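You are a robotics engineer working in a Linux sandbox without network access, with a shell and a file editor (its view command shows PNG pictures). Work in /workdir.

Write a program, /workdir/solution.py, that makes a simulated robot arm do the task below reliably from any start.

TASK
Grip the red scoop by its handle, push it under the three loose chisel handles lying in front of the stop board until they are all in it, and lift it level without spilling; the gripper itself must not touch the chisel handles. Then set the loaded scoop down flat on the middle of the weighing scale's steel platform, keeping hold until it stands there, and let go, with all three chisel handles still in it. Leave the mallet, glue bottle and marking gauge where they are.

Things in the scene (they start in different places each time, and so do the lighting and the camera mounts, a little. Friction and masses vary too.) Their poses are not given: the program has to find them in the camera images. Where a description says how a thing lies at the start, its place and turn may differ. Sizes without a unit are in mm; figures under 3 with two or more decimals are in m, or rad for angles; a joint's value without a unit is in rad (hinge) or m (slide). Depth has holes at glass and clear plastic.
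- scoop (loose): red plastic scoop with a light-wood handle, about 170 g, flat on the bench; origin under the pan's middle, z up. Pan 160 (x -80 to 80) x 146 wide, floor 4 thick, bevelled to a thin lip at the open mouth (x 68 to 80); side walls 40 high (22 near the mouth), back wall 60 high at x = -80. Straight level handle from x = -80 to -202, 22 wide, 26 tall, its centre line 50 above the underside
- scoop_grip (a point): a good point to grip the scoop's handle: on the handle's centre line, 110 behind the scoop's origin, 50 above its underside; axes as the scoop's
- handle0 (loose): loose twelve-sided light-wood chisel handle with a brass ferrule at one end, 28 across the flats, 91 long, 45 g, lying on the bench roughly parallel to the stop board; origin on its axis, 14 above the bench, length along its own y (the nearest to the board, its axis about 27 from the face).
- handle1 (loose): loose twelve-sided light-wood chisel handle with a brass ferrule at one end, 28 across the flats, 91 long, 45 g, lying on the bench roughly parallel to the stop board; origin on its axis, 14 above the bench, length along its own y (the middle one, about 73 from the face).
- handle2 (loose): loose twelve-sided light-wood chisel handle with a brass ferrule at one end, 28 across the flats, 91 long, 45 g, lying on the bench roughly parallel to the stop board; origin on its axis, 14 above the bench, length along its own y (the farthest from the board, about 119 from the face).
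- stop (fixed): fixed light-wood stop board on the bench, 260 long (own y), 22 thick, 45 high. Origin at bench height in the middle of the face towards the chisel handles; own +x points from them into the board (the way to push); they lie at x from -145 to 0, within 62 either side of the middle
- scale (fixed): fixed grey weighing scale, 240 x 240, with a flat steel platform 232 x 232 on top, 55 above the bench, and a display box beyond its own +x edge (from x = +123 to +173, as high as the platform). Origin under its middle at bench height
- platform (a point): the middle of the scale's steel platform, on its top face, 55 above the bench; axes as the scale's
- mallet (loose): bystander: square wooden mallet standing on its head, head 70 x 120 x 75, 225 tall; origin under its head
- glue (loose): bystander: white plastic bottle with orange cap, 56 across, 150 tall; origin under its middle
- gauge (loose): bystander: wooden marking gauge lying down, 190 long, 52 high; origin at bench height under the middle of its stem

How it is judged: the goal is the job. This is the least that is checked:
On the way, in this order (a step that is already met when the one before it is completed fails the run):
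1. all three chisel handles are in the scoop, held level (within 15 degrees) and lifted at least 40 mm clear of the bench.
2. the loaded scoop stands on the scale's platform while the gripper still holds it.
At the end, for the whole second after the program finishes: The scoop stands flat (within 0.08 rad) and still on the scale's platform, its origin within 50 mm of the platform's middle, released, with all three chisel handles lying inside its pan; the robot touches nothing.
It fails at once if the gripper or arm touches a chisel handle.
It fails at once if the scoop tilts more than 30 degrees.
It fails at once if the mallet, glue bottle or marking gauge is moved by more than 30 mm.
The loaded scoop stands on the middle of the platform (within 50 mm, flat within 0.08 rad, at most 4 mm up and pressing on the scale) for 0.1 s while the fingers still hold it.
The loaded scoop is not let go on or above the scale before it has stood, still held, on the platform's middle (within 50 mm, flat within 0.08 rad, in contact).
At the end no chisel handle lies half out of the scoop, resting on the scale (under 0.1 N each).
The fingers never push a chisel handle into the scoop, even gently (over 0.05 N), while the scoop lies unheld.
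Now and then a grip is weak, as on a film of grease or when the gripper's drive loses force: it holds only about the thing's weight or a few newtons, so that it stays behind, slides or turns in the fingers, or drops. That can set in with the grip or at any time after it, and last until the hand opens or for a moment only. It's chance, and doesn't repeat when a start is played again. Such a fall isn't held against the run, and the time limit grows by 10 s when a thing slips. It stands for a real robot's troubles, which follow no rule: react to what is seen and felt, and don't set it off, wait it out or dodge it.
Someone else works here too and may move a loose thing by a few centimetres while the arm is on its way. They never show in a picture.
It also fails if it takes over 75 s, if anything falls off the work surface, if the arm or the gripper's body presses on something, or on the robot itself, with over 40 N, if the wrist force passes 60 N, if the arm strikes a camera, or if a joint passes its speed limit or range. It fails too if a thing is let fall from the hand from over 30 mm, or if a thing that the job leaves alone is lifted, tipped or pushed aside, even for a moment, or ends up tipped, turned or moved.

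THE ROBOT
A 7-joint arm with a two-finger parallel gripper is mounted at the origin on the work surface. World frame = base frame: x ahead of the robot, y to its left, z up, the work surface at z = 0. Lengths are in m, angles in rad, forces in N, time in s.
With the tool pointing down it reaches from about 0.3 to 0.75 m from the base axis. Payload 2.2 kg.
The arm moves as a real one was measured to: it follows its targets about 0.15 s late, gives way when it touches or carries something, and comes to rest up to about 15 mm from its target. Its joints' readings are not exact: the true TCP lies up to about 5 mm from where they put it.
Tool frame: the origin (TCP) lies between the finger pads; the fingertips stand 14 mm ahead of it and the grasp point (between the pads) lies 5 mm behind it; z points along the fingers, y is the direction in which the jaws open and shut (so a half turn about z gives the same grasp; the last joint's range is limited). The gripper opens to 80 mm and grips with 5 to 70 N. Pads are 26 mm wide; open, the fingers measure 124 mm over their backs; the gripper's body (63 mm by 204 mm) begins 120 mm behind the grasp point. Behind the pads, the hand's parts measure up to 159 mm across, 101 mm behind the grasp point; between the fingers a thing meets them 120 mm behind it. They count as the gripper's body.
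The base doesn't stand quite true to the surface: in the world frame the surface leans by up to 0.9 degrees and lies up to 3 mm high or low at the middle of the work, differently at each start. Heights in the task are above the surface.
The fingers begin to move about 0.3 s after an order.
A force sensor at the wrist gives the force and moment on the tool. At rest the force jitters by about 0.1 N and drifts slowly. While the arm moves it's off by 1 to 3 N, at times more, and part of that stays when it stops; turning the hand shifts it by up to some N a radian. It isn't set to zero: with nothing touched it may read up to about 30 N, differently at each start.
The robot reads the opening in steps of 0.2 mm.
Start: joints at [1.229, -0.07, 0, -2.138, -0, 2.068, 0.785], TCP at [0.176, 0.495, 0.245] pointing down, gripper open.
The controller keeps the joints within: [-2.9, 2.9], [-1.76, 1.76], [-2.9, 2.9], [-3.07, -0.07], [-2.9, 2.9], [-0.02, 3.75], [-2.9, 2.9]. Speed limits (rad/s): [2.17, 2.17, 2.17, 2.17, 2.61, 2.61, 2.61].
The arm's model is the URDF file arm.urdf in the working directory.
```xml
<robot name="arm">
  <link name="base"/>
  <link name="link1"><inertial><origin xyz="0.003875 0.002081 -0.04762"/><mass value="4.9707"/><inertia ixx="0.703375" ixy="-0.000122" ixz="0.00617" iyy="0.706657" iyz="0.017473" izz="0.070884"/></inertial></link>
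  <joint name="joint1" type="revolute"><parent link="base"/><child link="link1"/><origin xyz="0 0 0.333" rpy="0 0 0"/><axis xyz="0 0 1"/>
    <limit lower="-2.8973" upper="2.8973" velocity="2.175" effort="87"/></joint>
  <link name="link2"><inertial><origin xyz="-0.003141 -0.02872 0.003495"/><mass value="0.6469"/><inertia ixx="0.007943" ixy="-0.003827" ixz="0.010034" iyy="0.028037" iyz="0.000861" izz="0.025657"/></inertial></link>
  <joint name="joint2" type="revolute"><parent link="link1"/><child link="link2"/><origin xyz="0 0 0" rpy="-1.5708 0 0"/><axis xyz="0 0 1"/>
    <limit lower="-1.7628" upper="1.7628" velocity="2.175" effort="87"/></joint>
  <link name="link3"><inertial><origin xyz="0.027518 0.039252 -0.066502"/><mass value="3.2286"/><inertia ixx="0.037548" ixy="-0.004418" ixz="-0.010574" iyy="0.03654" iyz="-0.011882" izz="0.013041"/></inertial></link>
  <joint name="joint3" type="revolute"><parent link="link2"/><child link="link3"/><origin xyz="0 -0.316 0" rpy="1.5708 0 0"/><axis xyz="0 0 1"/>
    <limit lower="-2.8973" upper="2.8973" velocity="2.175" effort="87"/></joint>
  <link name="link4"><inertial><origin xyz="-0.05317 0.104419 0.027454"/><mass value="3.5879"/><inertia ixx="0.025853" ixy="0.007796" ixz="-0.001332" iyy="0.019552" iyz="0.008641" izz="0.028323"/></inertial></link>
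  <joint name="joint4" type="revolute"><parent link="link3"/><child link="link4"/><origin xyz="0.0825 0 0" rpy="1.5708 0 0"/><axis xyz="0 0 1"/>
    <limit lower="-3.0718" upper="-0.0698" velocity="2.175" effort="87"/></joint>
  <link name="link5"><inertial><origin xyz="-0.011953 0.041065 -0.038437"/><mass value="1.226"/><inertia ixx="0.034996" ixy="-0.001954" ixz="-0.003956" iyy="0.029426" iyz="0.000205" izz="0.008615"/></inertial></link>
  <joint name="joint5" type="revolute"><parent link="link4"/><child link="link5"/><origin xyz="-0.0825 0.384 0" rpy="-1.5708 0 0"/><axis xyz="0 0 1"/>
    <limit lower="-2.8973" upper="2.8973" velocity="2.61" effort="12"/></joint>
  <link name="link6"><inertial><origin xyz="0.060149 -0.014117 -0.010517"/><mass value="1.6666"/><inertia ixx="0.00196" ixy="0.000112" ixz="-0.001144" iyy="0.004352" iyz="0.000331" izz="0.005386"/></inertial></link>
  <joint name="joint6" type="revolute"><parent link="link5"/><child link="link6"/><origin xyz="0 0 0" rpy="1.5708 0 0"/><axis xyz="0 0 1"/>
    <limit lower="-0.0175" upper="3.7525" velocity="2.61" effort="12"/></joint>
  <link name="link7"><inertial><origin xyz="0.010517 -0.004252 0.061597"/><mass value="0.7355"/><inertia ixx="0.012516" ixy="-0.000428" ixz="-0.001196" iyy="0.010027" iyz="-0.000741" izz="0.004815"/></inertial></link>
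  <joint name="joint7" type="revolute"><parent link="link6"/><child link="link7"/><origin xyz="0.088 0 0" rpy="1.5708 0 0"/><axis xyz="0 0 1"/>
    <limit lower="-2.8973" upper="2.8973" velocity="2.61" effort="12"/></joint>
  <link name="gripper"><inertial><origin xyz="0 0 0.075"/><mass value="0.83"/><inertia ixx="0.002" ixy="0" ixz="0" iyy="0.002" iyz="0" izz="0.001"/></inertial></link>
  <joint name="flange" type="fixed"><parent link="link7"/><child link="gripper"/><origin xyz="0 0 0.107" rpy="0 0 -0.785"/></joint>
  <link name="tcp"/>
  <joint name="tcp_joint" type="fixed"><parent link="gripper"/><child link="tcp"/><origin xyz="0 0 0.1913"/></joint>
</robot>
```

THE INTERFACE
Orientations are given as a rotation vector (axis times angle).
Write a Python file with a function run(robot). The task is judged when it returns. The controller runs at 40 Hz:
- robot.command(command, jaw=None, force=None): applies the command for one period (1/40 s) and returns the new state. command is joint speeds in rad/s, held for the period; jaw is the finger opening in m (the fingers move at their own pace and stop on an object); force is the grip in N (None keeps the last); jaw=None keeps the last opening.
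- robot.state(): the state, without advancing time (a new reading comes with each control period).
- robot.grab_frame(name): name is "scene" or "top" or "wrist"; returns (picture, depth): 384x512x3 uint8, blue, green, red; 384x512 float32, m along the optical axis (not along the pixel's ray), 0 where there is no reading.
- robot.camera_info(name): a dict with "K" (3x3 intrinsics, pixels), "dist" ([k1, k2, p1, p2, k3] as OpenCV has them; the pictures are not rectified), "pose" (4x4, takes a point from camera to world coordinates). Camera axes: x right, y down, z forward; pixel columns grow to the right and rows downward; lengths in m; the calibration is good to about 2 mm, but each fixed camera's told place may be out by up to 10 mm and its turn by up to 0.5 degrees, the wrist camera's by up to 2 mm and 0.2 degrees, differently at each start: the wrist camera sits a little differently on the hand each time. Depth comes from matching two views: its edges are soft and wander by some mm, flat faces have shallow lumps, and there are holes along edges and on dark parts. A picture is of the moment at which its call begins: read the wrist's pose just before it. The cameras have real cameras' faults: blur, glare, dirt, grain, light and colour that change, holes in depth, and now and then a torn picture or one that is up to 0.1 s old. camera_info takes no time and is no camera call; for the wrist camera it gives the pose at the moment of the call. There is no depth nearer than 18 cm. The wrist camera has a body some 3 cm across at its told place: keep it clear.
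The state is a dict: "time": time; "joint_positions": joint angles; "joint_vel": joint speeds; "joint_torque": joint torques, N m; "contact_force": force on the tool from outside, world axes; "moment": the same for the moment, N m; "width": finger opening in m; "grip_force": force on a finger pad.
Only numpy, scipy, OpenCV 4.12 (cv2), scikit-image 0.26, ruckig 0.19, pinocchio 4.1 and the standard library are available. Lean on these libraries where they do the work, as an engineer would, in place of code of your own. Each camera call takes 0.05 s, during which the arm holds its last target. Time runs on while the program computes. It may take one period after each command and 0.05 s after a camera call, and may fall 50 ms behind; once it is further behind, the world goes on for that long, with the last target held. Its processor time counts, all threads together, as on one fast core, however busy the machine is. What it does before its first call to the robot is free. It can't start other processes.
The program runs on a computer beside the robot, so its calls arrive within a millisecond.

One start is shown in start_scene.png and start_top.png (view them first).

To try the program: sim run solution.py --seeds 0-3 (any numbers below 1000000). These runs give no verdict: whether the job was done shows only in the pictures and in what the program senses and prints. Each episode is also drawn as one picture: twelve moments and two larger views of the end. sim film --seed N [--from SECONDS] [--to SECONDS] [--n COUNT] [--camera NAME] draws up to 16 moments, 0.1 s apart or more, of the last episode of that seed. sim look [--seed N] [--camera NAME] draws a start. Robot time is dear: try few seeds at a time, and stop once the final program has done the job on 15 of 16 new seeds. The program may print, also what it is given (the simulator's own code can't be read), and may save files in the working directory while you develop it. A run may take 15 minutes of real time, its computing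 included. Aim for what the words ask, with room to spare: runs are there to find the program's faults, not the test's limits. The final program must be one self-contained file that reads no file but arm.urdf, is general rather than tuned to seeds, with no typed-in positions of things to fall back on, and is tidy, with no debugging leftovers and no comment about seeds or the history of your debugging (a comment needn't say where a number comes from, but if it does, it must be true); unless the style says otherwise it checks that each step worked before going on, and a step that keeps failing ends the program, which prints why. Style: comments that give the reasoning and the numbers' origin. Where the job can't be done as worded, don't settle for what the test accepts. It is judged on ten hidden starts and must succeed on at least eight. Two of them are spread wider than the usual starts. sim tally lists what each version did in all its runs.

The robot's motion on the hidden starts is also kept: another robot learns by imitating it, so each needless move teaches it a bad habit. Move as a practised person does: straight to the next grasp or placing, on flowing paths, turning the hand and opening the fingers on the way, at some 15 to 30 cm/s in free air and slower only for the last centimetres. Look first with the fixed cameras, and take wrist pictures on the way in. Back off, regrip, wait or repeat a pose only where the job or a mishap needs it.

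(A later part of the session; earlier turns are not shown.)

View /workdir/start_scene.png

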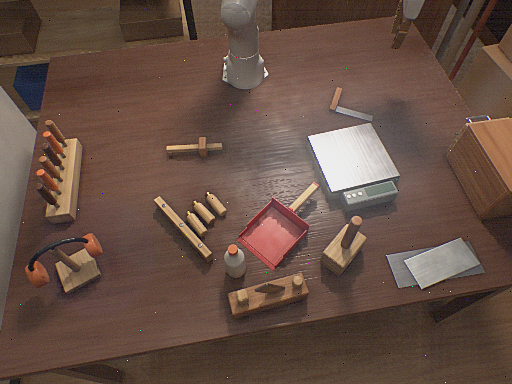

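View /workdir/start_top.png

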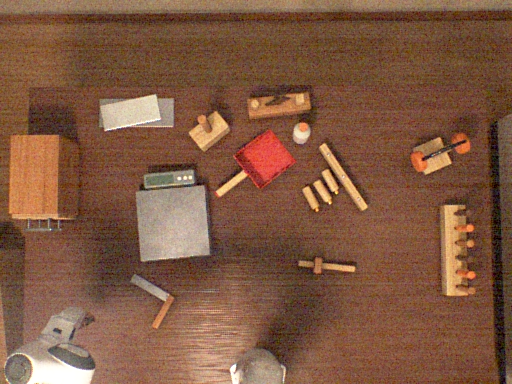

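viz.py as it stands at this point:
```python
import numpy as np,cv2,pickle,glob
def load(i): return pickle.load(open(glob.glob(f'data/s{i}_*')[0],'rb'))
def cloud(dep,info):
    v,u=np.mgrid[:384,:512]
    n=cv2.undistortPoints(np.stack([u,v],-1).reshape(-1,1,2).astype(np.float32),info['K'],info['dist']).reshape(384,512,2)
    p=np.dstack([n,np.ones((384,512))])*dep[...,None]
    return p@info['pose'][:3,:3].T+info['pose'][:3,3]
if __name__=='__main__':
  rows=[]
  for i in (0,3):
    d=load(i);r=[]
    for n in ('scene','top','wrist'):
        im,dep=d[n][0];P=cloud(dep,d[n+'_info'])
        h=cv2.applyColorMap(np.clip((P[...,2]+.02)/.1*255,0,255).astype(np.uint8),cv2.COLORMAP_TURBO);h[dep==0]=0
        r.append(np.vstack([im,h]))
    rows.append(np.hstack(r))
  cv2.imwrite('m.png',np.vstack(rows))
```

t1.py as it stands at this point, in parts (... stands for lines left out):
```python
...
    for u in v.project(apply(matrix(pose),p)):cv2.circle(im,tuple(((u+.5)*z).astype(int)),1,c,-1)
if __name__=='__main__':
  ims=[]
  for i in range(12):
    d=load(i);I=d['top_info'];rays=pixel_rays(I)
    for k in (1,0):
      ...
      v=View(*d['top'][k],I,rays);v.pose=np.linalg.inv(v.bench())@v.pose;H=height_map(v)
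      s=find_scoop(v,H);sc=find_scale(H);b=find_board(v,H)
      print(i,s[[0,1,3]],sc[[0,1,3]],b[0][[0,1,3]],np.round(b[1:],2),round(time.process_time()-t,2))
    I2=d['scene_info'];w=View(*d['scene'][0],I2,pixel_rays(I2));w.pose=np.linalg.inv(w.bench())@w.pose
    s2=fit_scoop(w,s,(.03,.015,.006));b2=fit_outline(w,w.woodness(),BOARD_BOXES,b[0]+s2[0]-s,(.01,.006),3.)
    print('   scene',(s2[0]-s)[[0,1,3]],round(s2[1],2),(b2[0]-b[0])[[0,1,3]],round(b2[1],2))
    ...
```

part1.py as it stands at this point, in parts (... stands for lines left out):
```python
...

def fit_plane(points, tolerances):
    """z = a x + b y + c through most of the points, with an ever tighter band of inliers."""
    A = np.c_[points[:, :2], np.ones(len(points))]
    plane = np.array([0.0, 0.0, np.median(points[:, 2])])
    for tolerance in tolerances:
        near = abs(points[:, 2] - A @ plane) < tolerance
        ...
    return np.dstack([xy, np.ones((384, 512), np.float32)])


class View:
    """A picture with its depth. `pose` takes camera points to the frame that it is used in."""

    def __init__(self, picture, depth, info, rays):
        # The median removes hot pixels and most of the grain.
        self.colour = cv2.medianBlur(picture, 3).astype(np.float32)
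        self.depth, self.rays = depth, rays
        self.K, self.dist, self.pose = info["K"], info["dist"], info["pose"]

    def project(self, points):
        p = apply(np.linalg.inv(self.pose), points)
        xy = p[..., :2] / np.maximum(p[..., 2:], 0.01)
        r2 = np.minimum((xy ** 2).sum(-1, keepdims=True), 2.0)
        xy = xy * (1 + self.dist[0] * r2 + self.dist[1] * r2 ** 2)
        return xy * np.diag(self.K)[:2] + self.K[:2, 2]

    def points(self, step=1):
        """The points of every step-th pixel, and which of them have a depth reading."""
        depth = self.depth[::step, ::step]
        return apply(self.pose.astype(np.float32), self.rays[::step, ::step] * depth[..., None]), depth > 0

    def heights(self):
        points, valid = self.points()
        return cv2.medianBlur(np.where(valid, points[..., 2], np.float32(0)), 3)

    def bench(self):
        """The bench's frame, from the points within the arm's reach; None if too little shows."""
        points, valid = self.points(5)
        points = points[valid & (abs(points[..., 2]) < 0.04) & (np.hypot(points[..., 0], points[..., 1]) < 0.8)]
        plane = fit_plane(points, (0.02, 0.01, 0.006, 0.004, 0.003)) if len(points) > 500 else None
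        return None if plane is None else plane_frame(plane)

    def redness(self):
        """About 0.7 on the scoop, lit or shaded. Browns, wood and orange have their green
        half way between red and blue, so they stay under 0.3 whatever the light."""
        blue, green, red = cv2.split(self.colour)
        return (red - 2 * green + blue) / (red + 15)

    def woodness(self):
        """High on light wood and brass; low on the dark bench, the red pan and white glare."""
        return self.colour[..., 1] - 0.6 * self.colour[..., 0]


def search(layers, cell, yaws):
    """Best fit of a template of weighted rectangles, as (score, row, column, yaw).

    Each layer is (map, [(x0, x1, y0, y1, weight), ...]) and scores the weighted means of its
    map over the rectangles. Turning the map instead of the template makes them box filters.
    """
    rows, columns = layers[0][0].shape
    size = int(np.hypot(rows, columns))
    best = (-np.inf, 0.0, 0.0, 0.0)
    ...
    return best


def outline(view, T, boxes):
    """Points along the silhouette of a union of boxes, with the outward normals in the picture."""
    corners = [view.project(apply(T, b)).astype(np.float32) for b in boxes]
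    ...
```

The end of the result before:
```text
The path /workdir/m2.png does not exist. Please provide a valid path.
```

```bash
cd /workdir; sed -i 's/for i in range(12):/for i in range(8):/' t1.py; OMP_NUM_THREADS=1 python3 t1.py | tail -8; python3 - <<'E'
from t1 import *
r=[]
for i in (9,6,2):
    d=load(i);I=d['top_info'];v=View(*d['top'][1],I,pixel_rays(I))
    r.append(np.hstack([cv2.resize(x[130:290,190:400],None,fx=3,fy=3,interpolation=0) for x in (d['top'][1][0],cv2.cvtColor(np.clip(v.redness()*255,0,255).astype('u1'),8),cv2.cvtColor(np.clip(v.woodness()*2,0,255).astype('u1'),8))]))
cv2.imwrite('m3.png',np.vstack(r))
E
```

View /workdir/m3.png

View /workdir/m2.png

```text
wrist [ 0.      0.     -0.0078  0.     -0.0154  0.0017] [ 0.5707 -0.0204  0.     -0.7522  0.      0.    ] 0.6865671641791045 0.03781758199999974
wrist [ 0.      0.     -0.0078 -0.     -0.0156  0.0017] [ 0.5713 -0.0215  0.     -0.7533  0.      0.    ] 0.8518518518518519 0.034514644000000594
top [ 0.      0.     -0.0052  0.     -0.0145 -0.001 ] [ 0.6033 -0.0644  0.     -0.7864  0.      0.    ] 0.3619047619047619 0.03352778799999978
scene [ 0.      0.     -0.0204  0.     -0.0181  0.0014] [ 0.5719 -0.0203  0.     -0.7663  0.      0.    ] 0.9477124183006536 0.03567757000000071
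wrist [ 0.      0.     -0.0095 -0.     -0.0196 -0.0016] [ 0.5736 -0.0216  0.     -0.7355  0.      0.    ] 0.625 0.0335730010000006
top [ 0.      0.     -0.0045  0.     -0.0126 -0.0011] [ 0.6023 -0.0631  0.     -0.7734  0.      0.    ] 0.3523809523809524 0.032664769999999343
scene [ 0.      0.     -0.0203  0.     -0.0174  0.0012] [ 0.5718 -0.0202  0.     -0.7674  0.      0.    ] 0.9673202614379085 0.033217400999999924
wrist [ 0.      0.     -0.0104  0.     -0.0213 -0.0027] [ 0.573  -0.023   0.     -0.7408  0.      0.    ] 0.5285714285714286 0.030760482999999894
```

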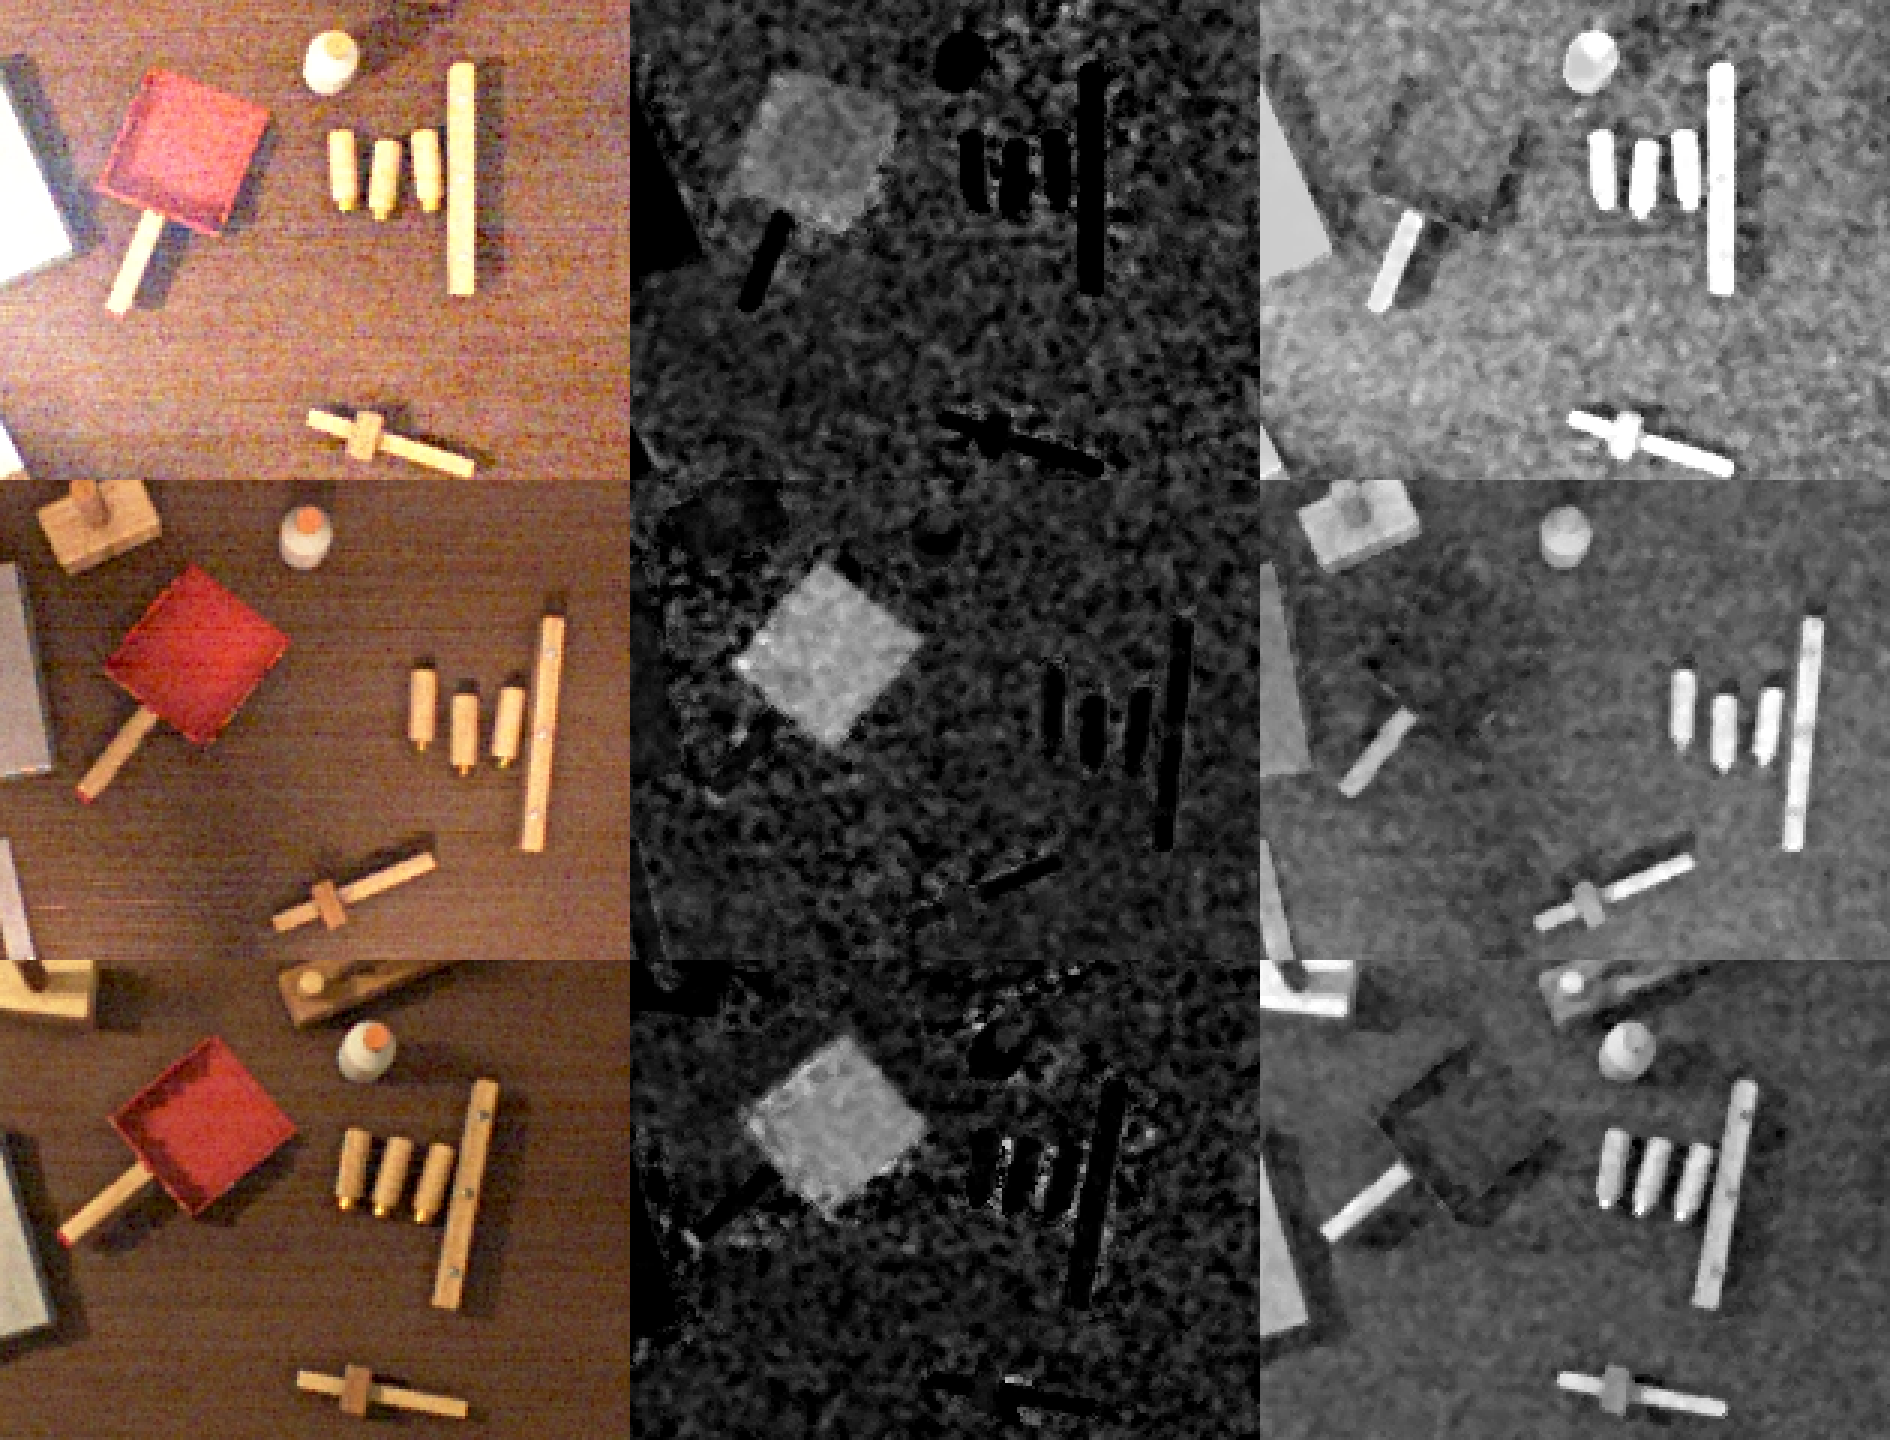

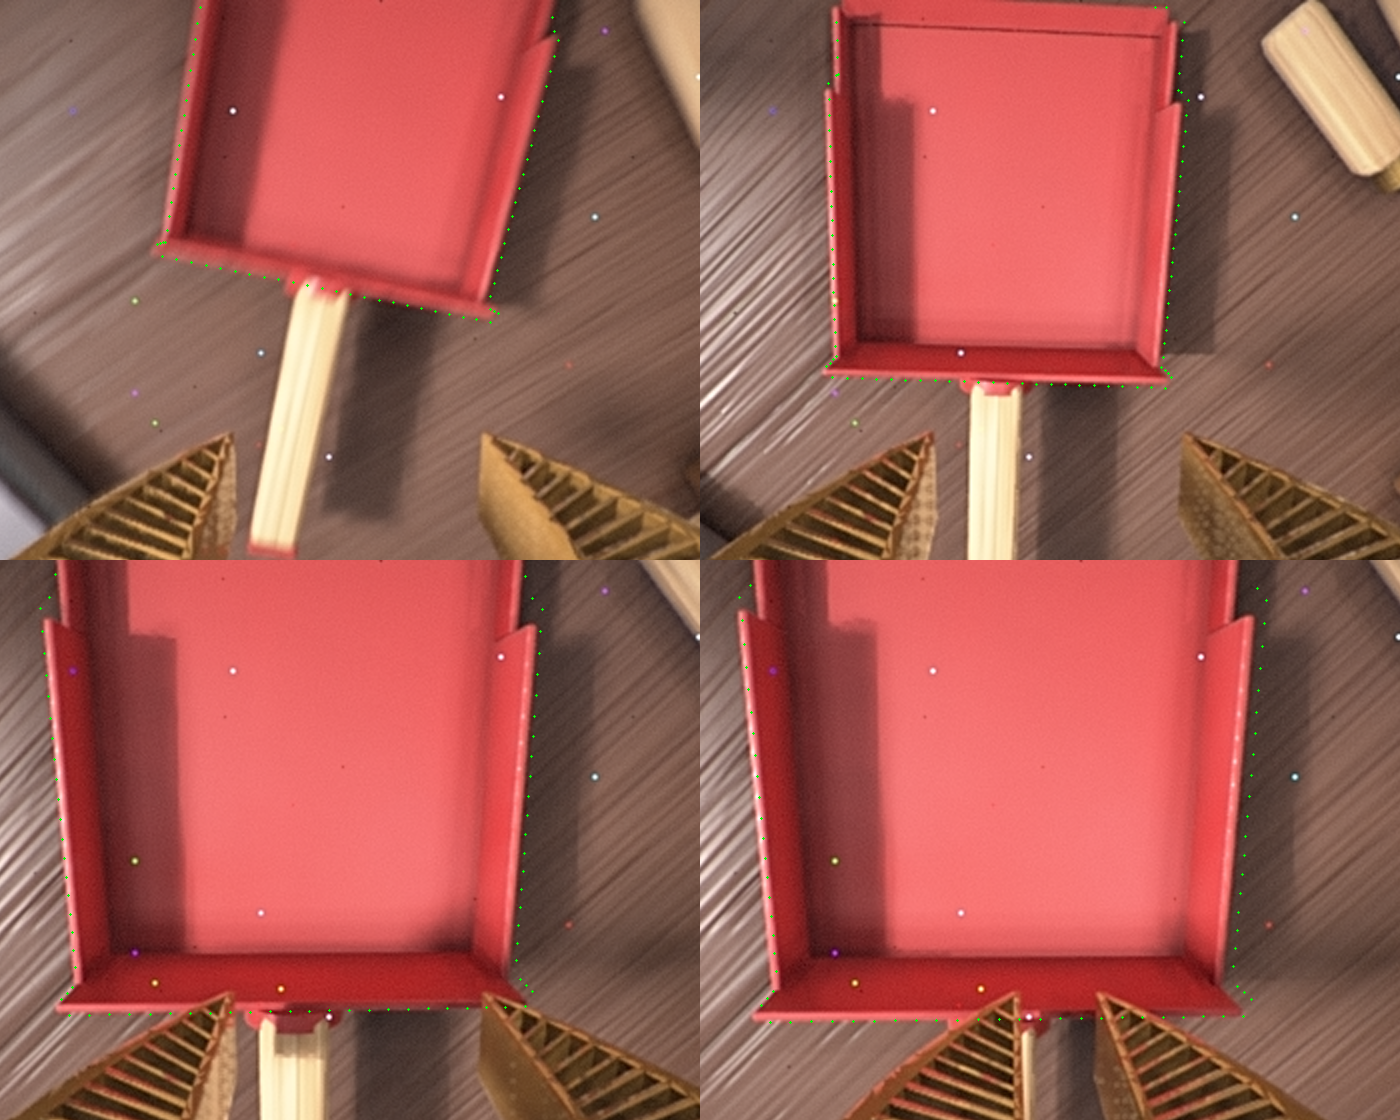

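```bash
cd /workdir; python3 - <<'E'
s=open('part1.py').read()
a=s.index('class View:');b=s.index('def search(')
s=s[:a]+'''class View:
    """A picture with its depth. `pose` takes camera points to the frame that it is used in."""

    def __init__(self, picture, depth, info, rays):
        self.depth, self.rays = depth, rays
        self.K, self.dist, self.pose = info["K"], info["dist"], info["pose"]
        # The median removes hot pixels and most of the grain.
        blue, green, red = cv2.split(cv2.medianBlur(picture, 3).astype(np.float32))
        # Browns, wood and orange have their green about half way between red and blue; the
        # scoop's red does not. Dividing by the broadly blurred red takes out the lighting
        # without shifting edges towards shadows, as a ratio pixel by pixel would.
        light = cv2.blur(red, (41, 41)) + 15
        self.red = (red - 2 * green + blue) / light
        # High on light wood and brass; low on the dark bench, the red pan and white glare.
        self.wood = green - 0.6 * blue

    def project(self, points):
        p = (points - self.pose[:3, 3]) @ self.pose[:3, :3]
        z = np.maximum(p[..., 2], 0.01)
        x, y = p[..., 0] / z, p[..., 1] / z
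        r2 = np.minimum(x * x + y * y, 2.0)
        bend = 1 + r2 * (self.dist[0] + r2 * self.dist[1])
        return np.stack([x * bend * self.K[0, 0] + self.K[0, 2], y * bend * self.K[1, 1] + self.K[1, 2]], -1)

    def points(self, step=1):
        """The points of every step-th pixel, and which of them have a depth reading."""
        depth = self.depth[::step, ::step]
        return apply(self.pose.astype(np.float32), self.rays[::step, ::step] * depth[..., None]), depth > 0

    def heights(self):
        z = self.rays @ self.pose[2, :3].astype(np.float32) * self.depth + np.float32(self.pose[2, 3])
        return cv2.medianBlur(np.where(self.depth > 0, z, np.float32(0)), 3)

    def cover(self, corner_sets, grow):
        """Mask of the pixels within `grow` pixels of the convex bodies with these corners."""
        mask = np.zeros(self.depth.shape, np.uint8)
        for corners in corner_sets:
            cv2.fillConvexPoly(mask, cv2.convexHull(self.project(corners).round().astype(np.int32)), 1)
        return cv2.dilate(mask, np.ones((2 * grow + 1,) * 2, np.uint8))

    def bench(self):
        """The bench's frame, from the points within the arm's reach; None if too little shows."""
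        points, valid = self.points(5)
        valid &= (abs(points[..., 2]) < 0.04) & (np.hypot(points[..., 0], points[..., 1]) < 0.8)
        valid &= self.red[::5, ::5] < 0.35  # the pan's floor would pass for bench
        plane = fit_plane(points[valid], (0.02, 0.01, 0.006, 0.004, 0.003))
        return None if plane is None else plane_frame(plane)


'''+s[b:]
s=s.replace('''    A = np.c_[points[:, :2], np.ones(len(points))]
''','''    if len(points) < 100:
        return None
    A = np.c_[points[:, :2], np.ones(len(points))]
''')
a=s.index('def outline(')
s=s[:a]+'''def silhouette(view, T, boxes):
    """Points along the outline of a union of boxes, and their outward normals in the picture."""
    points, normals, hulls = [], [], []
    for corners in boxes:
        uv = view.project(apply(T, corners))
        first = cv2.convexHull(uv.astype(np.float32), returnPoints=False)[:, 0]
        second = np.roll(first, -1)
        along = uv[second] - uv[first]
        out = along[:, ::-1] * [1, -1] / (np.linalg.norm(along, axis=1, keepdims=True) + 1e-9)
        hulls.append((out, (out * uv[first]).sum(1)))
        counts = (np.linalg.norm(corners[second] - corners[first], axis=1) / 0.005).astype(int)
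        edge = np.repeat(np.arange(len(first)), counts)
        part = (np.arange(len(edge)) - (counts.cumsum() - counts)[edge] + 0.5) / counts[edge]
        points.append(corners[first[edge]] + part[:, None] * (corners[second] - corners[first])[edge])
        normals.append(out[edge])
    points, normals = np.vstack(points), np.vstack(normals)
    uv = view.project(apply(T, points))
    keep = ((uv > 3) & (uv < [508, 380])).all(1)
    for out, offset in hulls:
        keep &= ((uv + 0.5 * normals) @ out.T > offset).any(1)
    return points[keep], normals[keep]


def fit_outline(view, parts, pose, reaches, free=(0, 1, 3), hidden=None):
    """Move the `free` coordinates of a pose until the outlines of its parts lie on their edges.

    A part is (boxes, feature image, least fall of the feature per pixel at a true edge).
    Each round looks `reach` (m) either way along the outline's normals. Returns the pose and
    the share of the visible outline that ended up on an edge.
    """
    pose, free, share = np.array(pose), list(free), 0.0
    for reach in reaches:
        T = matrix(pose)
        per_metre = view.K[0, 0] / np.linalg.norm(view.pose[:3, 3] - pose[:3])
        n = int(reach * per_metre) + 4
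        found = []
        for boxes, feature, least in parts:
            points, normals = silhouette(view, T, boxes)
            if len(points):
                probes = view.project(apply(T, points))[:, None] + np.arange(-n, n + 1)[:, None] * normals[:, None]
                fall = -ndimage.gaussian_filter1d(sample(feature, probes), 1.2, axis=1, order=1, mode="nearest")
                found.append((points, normals, fall / least))
        if not found:
            return pose, 0.0
        points, normals, fall = (np.vstack(column) for column in zip(*found))
        uv = view.project(apply(T, points))
        rows, peak = np.arange(len(uv)), fall[:, 1:-1].argmax(1) + 1
        before, at, after = (fall[rows, peak + k] for k in (-1, 0, 1))
        miss = peak - n + np.clip(0.5 * (after - before) / np.maximum(2 * at - before - after, 1e-6), -1, 1)
        edge = uv + miss[:, None] * normals
        seen = ((edge > 3) & (edge < [508, 380])).all(1)
        if hidden is not None:
            seen &= sample(hidden, edge[None])[0] == 0
        good = seen & (at > 1)
        if good.sum() < 12:
            return pose, 0.0
        J = np.array([((view.project(apply(matrix(pose + 1e-4 * np.eye(6)[k]), points)) - uv) * normals).sum(1)
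                      for k in free]).T / 1e-4
        step, scale, fine = np.zeros(len(free)), float(n), max(1.0, 0.002 * per_metre)
        for _ in range(6):  # Cauchy weights, narrowed each time, shed the false edges
            weight = good / (1 + ((miss - J @ step) / scale) ** 2)
            step = np.linalg.solve(J.T @ (J * weight[:, None]) + 1e3 * np.eye(len(free)), J.T @ (miss * weight))
            scale = max(scale / 2, fine)
        pose[free] += step
        share = (good & (abs(miss - J @ step) < fine)).sum() / max(seen.sum(), 25)
    return pose, share


# The pan as boxes: floor, high side walls, back wall and low side walls. Where the side walls
# step down and end, and the wood's extent on the handle, were read off wrist pictures.
PAN_BOXES = [box(xs, (-y, y), (0.0, z)) for xs, y, z in (((-0.08, 0.080), 0.070, 0.002),
                                                        ((-0.08, 0.032), PAN_HALF_WIDTH, 0.040),
                                                        ((-0.08, -0.077), PAN_HALF_WIDTH, 0.060))]
PAN_BOXES += [box((0.032, 0.072), ys, (0.0, 0.022)) for ys in ((-0.073, -0.070), (0.070, 0.073))]
HANDLE_BOX = box((-0.197, -0.086), (-0.011, 0.011), (0.037, 0.063))
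BOARD_BOX = box((0.0, BOARD_THICKNESS), (-BOARD_HALF_LENGTH, BOARD_HALF_LENGTH), (0.0, BOARD_HEIGHT))

# Maps cover the half of the bench in front of the arm, somewhat beyond its reach.
CELL = 0.005
MAP_X, MAP_Y = np.arange(0.10, 0.95, CELL), np.arange(-0.70, 0.70, CELL)


def rectify(view, image, height):
    """The image as a map, free of parallax for things of this height."""
    return sample(image, view.project(lattice(MAP_X, MAP_Y, height)))


def map_pose(row, column, yaw):
    return flat(MAP_X[0] + row * CELL, MAP_Y[0] + column * CELL, 0.0, wrap(yaw))


def search_near_peak(layers, size, half, yaws):
    """`search` within `half` cells of where the first map is highest over a square of `size` cells."""
    centre = np.array(cv2.minMaxLoc(cv2.blur(layers[0][0], (size, size)))[3][::-1])
    first = np.maximum(centre - half, 0)
    crop = tuple(slice(i, i + 2 * half) for i in first)
    score, row, column, yaw = search([(image[crop], parts) for image, parts in layers], CELL, yaws)
    return score, map_pose(first[0] + row, first[1] + column, yaw)


def fit_scoop(view, pose, reaches, free=(0, 1, 3), hidden=None, handle=True):
    parts = [(PAN_BOXES, view.red, 0.015)] + handle * [([HANDLE_BOX], view.wood, 2.5)]
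    return fit_outline(view, parts, pose, reaches, free, hidden)


def find_scoop(view, heights):
    """The reddest patch of its size is the pan; the raised handle beside it gives the direction."""
    red = rectify(view, view.red, 0.02) * (abs(heights) < 0.08)
    usual, most = np.median(red), cv2.blur(red, (21, 21)).max()
    red = np.clip((red - usual) / max(most - usual, 0.1), 0, 1)
    score, pose = search_near_peak(
        [(red, [(-0.08, 0.08, -0.073, 0.073, 1.0)]),
         (np.clip(heights / 0.05, 0, 1), [(-0.20, -0.09, -0.01, 0.01, 0.5), (-0.20, -0.10, -0.05, 0.05, -0.5)])],
        31, 48, np.radians(np.arange(0, 360, 12)))
    pose, share = fit_scoop(view, pose, (0.02, 0.01, 0.006))
    return pose if score > 0.7 and share > 0.4 else None


def find_scale(heights):
    """A 240 mm square plateau, 55 mm high. Its yaw is only known up to quarter turns."""
    plateau = (abs(heights - SCALE_HEIGHT) < 0.018).astype(np.float32)
    score, pose = search_near_peak(
        [(plateau, [(-0.118, 0.118, -0.118, 0.118, 2.0), (-0.14, 0.14, -0.14, 0.14, -1.4)])],
        45, 45, np.radians(np.arange(-45, 45, 5)))
    return pose if score > 0.6 else None


def find_board(view, heights):
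    """A narrow 260 mm ridge, bare behind, with low things (the chisel handles) in front."""
    relief = cv2.resize(np.clip(heights / 0.04, 0, 2), None, fx=0.5, fy=0.5, interpolation=cv2.INTER_AREA)
    ridge = np.where(relief > 1.6, 0, np.minimum(relief, 1))
    low = np.where(relief > 0.9, -1, np.minimum(relief, 0.5))
    score, row, column, yaw = search(
        [(ridge, [(0.0, 0.022, -0.125, 0.125, 1.0)]), (low, [(-0.135, -0.02, -0.04, 0.04, 1.0)]),
         (relief, [(0.035, 0.06, -0.125, 0.125, -0.7), (-0.05, -0.015, -0.125, 0.125, -0.4)])],
        2 * CELL, np.radians(np.arange(0, 360, 6)))
    # The top face alone is fitted: the side faces may be lit or shaded, the top is always bright.
    top = BOARD_BOX * [1, 1, 0] + [0, 0, BOARD_HEIGHT]
    pose, share = fit_outline(view, [([top], view.wood, 2.5)], map_pose(2 * row + 0.5, 2 * column + 0.5, yaw),
                              (0.010, 0.006, 0.003))
    return (pose, score, share)


FINE = 0.002
CHISEL_AREA = 0.0023


def find_chisels(view, board):
    T = matrix(board)
    grid = lattice(np.arange(-0.2, -0.006, FINE), np.arange(-0.12, 0.12, FINE), 0.018)
    uv = view.project(apply(T, grid))
    wood, heights = sample(view.wood, uv), sample(view.heights(), uv)
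    bright = np.median(sample(view.wood, view.project(apply(T, lattice([0.011], np.arange(-0.1, 0.1, 0.005), BOARD_HEIGHT)))))
    dark = np.median(wood)
    mask = (wood > dark + 0.35 * (bright - dark)).astype(np.uint8)
    mask = cv2.morphologyEx(mask, cv2.MORPH_OPEN, np.ones((3, 3), np.uint8))
    n, labels = cv2.connectedComponents(mask, connectivity=4)
    keep = [k for k in range(1, n) if (labels == k).sum() * FINE ** 2 > 0.25 * CHISEL_AREA
            and 0.008 < np.median(heights[labels == k]) < 0.036]
    mask = np.isin(labels, keep)
    return grid[mask], mask, wood
'''
open('part1.py','w').write(s)
E
cat > t1.py <<'E'
from part1 import *
from viz import load
import time,pickle
np.set_printoptions(precision=4,suppress=True,linewidth=200)
def draw(im,v,pose,boxes,z=3,c=(0,255,0)):
    p,n=silhouette(v,matrix(pose),boxes)
    for u in v.project(apply(matrix(pose),p)):cv2.circle(im,tuple(((u+.5)*z).astype(int)),1,c,-1)
def ext(p): return np.array([p[:,0].min(),p[:,1].min(),p[:,1].max(),(p[:,1].min()+p[:,1].max())/2,len(p)*FINE**2/CHISEL_AREA]) if len(p) else None
if __name__=='__main__':
  ims=[];ms=[]
  for i in range(12):
    d=load(i);I=d['top_info'];rays=pixel_rays(I)
    for k in (1,0):
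      t=time.process_time()
      v=View(*d['top'][k],I,rays);v.pose=np.linalg.inv(v.bench())@v.pose;H=rectify(v,v.heights(),.05)
      s=find_scoop(v,H);sc=find_scale(H);b=find_board(v,H);c=find_chisels(v,b[0])
      print(i,s[[0,1,3]],sc[[0,1,3]],b[0][[0,1,3]],np.round(b[1:],2),ext(c[0]),round(time.process_time()-t,2))
    I2=d['scene_info'];w=View(*d['scene'][0],I2,pixel_rays(I2));w.pose=np.linalg.inv(w.bench())@w.pose
    s2=fit_scoop(w,s,(.03,.015,.006));w.pose[:2,3]-=(s2[0]-s)[:2];c2=find_chisels(w,b[0])
    print('   scene',(s2[0]-s)[[0,1,3]],round(s2[1],2),ext(c2[0])-ext(c[0]))
    ms.append(np.vstack([np.clip(c[2]*2,0,255),c[1]*255,np.clip(c2[2]*2,0,255),c2[1]*255]))
    im=cv2.resize(d['top'][0][0],None,fx=3,fy=3,interpolation=cv2.INTER_CUBIC)
    draw(im,v,s,PAN_BOXES+[HANDLE_BOX]);draw(im,v,b[0],[BOARD_BOX]);draw(im,v,sc,[box((-.12,.12),(-.12,.12),(.05,.055))])
    ims.append(im[400:830,330:1260])
  cv2.imwrite('m.png',np.vstack([np.hstack(ims[k:k+2]) for k in range(4,10,2)]+[cv2.resize(cv2.cvtColor(np.hstack(ms).astype('u1'),8),(1860,500))]))
  log,fr=pickle.load(open('probe.pkl','rb'));ims=[]
  for n,I,st,f in fr[1:]:
    if n=='top':continue
    r=pixel_rays(I);t=time.process_time();v=View(*f,I,r);B=v.bench();v.pose=np.linalg.inv(B)@v.pose
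    p,sh=fit_scoop(v,flat(.5877,-.05,0,-.73),(.05,.025,.008,.004),hidden=(v.depth<.185).astype('u1') if n=='wrist' else None);print(n,vector(B),p,sh,time.process_time()-t)
    if n=='wrist':
        im=cv2.resize(f[0],None,fx=2,fy=2,interpolation=cv2.INTER_CUBIC);draw(im,v,p,PAN_BOXES+[HANDLE_BOX],2);ims.append(im[:560,200:900])
  cv2.imwrite('m2.png',np.vstack([np.hstack(ims[1:3]),np.hstack(ims[3:])]))
E
OMP_NUM_THREADS=1 python3 t1.py
```

View /workdir/m.png

View /workdir/m2.png

```text
0 [ 0.6345 -0.0692 -0.6722] [0.5371 0.2855 0.2618] [ 0.5305 -0.4438 -2.0071] [0.94 0.53] [-0.13   -0.058   0.058   0.      3.0939] 0.28
0 [ 0.6345 -0.0692 -0.6723] [0.5371 0.2855 0.2618] [ 0.5305 -0.4437 -2.0069] [1.   0.54] [-0.13   -0.058   0.058   0.      3.0939] 0.19
   scene [-0.0125 -0.0016  0.0002] 0.81 [-0.002   0.      0.      0.      0.1913]
1 [ 0.5368  0.0072 -0.7924] [0.5717 0.3212 0.4363] [ 0.6611 -0.2228 -0.9667] [0.98 0.78] [-0.132  -0.056   0.052  -0.002   3.0626] 0.21
1 [ 0.5367  0.0073 -0.792 ] [0.5718 0.3215 0.3491] [ 0.6611 -0.2228 -0.9664] [0.94 0.76] [-0.132  -0.056   0.052  -0.002   3.0696] 0.18
   scene [ 0.012  -0.019   0.0039] 0.73 [ 0.     -0.002   0.     -0.001  -0.1652]
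2 [ 0.6544 -0.012  -0.8563] [0.5068 0.2965 0.3491] [ 0.5796 -0.2967 -1.7588] [0.97 0.76] [-0.132 -0.042  0.054  0.006  2.993] 0.17
2 [ 0.6545 -0.0115 -0.8564] [0.5068 0.2965 0.3491] [ 0.5795 -0.2967 -1.7565] [0.93 0.77] [-0.132  -0.042   0.052   0.005   3.0087] 0.18
   scene [-0.0142  0.0072  0.0025] 0.91 [-0.002   0.      0.      0.      0.1235]
3 [ 0.584  -0.0493 -0.7644] [0.4823 0.3123 0.0873] [ 0.482  -0.2862 -1.6692] [1.01 0.99] [-0.136  -0.054   0.048  -0.003   2.8609] 0.18
3 [ 0.5841 -0.0495 -0.7653] [0.4823 0.3123 0.0873] [ 0.482  -0.2861 -1.6689] [0.98 0.99] [-0.136  -0.054   0.048  -0.003   2.8696] 0.18
   scene [0.0001 0.0079 0.0009] 0.92 [0.    0.    0.006 0.003 0.32 ]
4 [ 0.5949  0.0023 -0.5189] [0.5575 0.3625 0.    ] [ 0.5945 -0.2713 -1.8612] [0.92 1.  ] [-0.13   -0.044   0.054   0.005   2.6209] 0.18
4 [ 0.5949  0.0023 -0.5198] [0.5577 0.3627 0.0873] [ 0.5946 -0.2714 -1.8613] [0.92 1.  ] [-0.132 -0.044  0.054  0.005  2.753] 0.2
   scene [-0.0022 -0.008   0.0174] 0.87 [ 0.     -0.002  -0.006  -0.004  -0.2574]
5 [ 0.5086  0.0108 -0.9659] [0.6525 0.2875 0.    ] [ 0.6267 -0.2923 -1.6583] [0.98 0.93] [-0.134  -0.046   0.06    0.007   3.0383] 0.16
5 [ 0.5086  0.0107 -0.9644] [0.6525 0.2875 0.    ] [ 0.6268 -0.2923 -1.6581] [0.95 0.92] [-0.134  -0.046   0.06    0.007   3.0452] 0.28
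   scene [-0.0011 -0.0091  0.0181] 0.71 [-0.002   0.      0.002   0.001   0.0313]
6 [ 0.6397 -0.0121 -0.6592] [0.6022 0.2812 0.1745] [ 0.5547 -0.3849 -1.6676] [0.98 1.  ] [-0.136  -0.05    0.058   0.004   2.8157] 0.2
6 [ 0.6391 -0.0117 -0.6554] [0.6021 0.282  0.1745] [ 0.5548 -0.3849 -1.6664] [1. 1.] [-0.134  -0.05    0.058   0.004   2.8191] 0.15
   scene [0.0083 0.0044 0.0201] 0.76 [ 0.     -0.006  -0.004  -0.005  -0.1496]
7 [ 0.7023 -0.0414 -0.2085] [0.5875 0.3775 0.    ] [ 0.5369 -0.3741 -2.0889] [0.98 0.62] [-0.132  -0.046   0.056   0.005   3.1078] 0.29
7 [ 0.7022 -0.0413 -0.2087] [0.5875 0.3775 0.    ] [ 0.537  -0.3742 -2.0893] [0.95 0.64] [-0.132  -0.046   0.056   0.005   3.1078] 0.17
   scene [-0.0161  0.0097 -0.0061] 0.92 [0.     0.     0.002  0.001  0.2435]
8 [ 0.5335 -0.051  -0.4854] [0.5123 0.2873 0.0873] [ 0.4483 -0.3108 -1.5803] [0.94 1.  ] [-0.132 -0.054  0.044 -0.005  2.767] 0.18
8 [ 0.5337 -0.051  -0.4838] [0.5123 0.2873 0.0873] [ 0.4484 -0.3107 -1.5793] [0.97 1.  ] [-0.13   -0.052   0.044  -0.004   2.6817] 0.17
   scene [0.0125 0.0017 0.0129] 0.9 [-0.004  -0.008  -0.004  -0.006   0.5287]
9 [ 0.6805  0.0135 -0.4164] [0.6271 0.2898 0.3491] [ 0.6358 -0.2869 -1.6155] [0.93 0.5 ] [-0.138  -0.046   0.058   0.006   3.2904] 0.16
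9 [ 0.6803  0.0134 -0.4158] [0.6335 0.2868 0.3491] [ 0.6362 -0.2869 -1.6171] [0.94 0.51] [-0.136  -0.046   0.058   0.006   3.2365] 0.16
   scene [-0.0171  0.0035  0.0059] 0.92 [-0.028  -0.002   0.06    0.029   0.9148]
10 [ 0.5624  0.0062 -0.2826] [0.5521 0.3448 0.3491] [ 0.5906 -0.3043 -1.6302] [0.94 0.95] [-0.134  -0.054   0.058   0.002   3.0939] 0.17
10 [ 0.5625  0.0062 -0.2825] [0.5518 0.3465 0.3491] [ 0.5905 -0.3043 -1.6289] [0.93 0.95] [-0.134  -0.054   0.058   0.002   3.1165] 0.16
   scene [0.0081 0.0043 0.0006] 0.86 [ 0.     -0.004  -0.006  -0.005  -0.1843]
11 [ 0.6797 -0.1397 -0.5619] [0.5122 0.2612 0.1745] [ 0.4187 -0.2733 -1.7027] [0.97 1.  ] [-0.132  -0.042   0.056   0.007   2.6765] 0.31
Traceback (most recent call last):
  File "/workdir/t1.py", line 17, in <module>
    print(i,s[[0,1,3]],sc[[0,1,3]],b[0][[0,1,3]],np.round(b[1:],2),ext(c[0]),round(time.process_time()-t,2))
            ~^^^^^^^^^
TypeError: 'NoneType' object is not subscriptable
```

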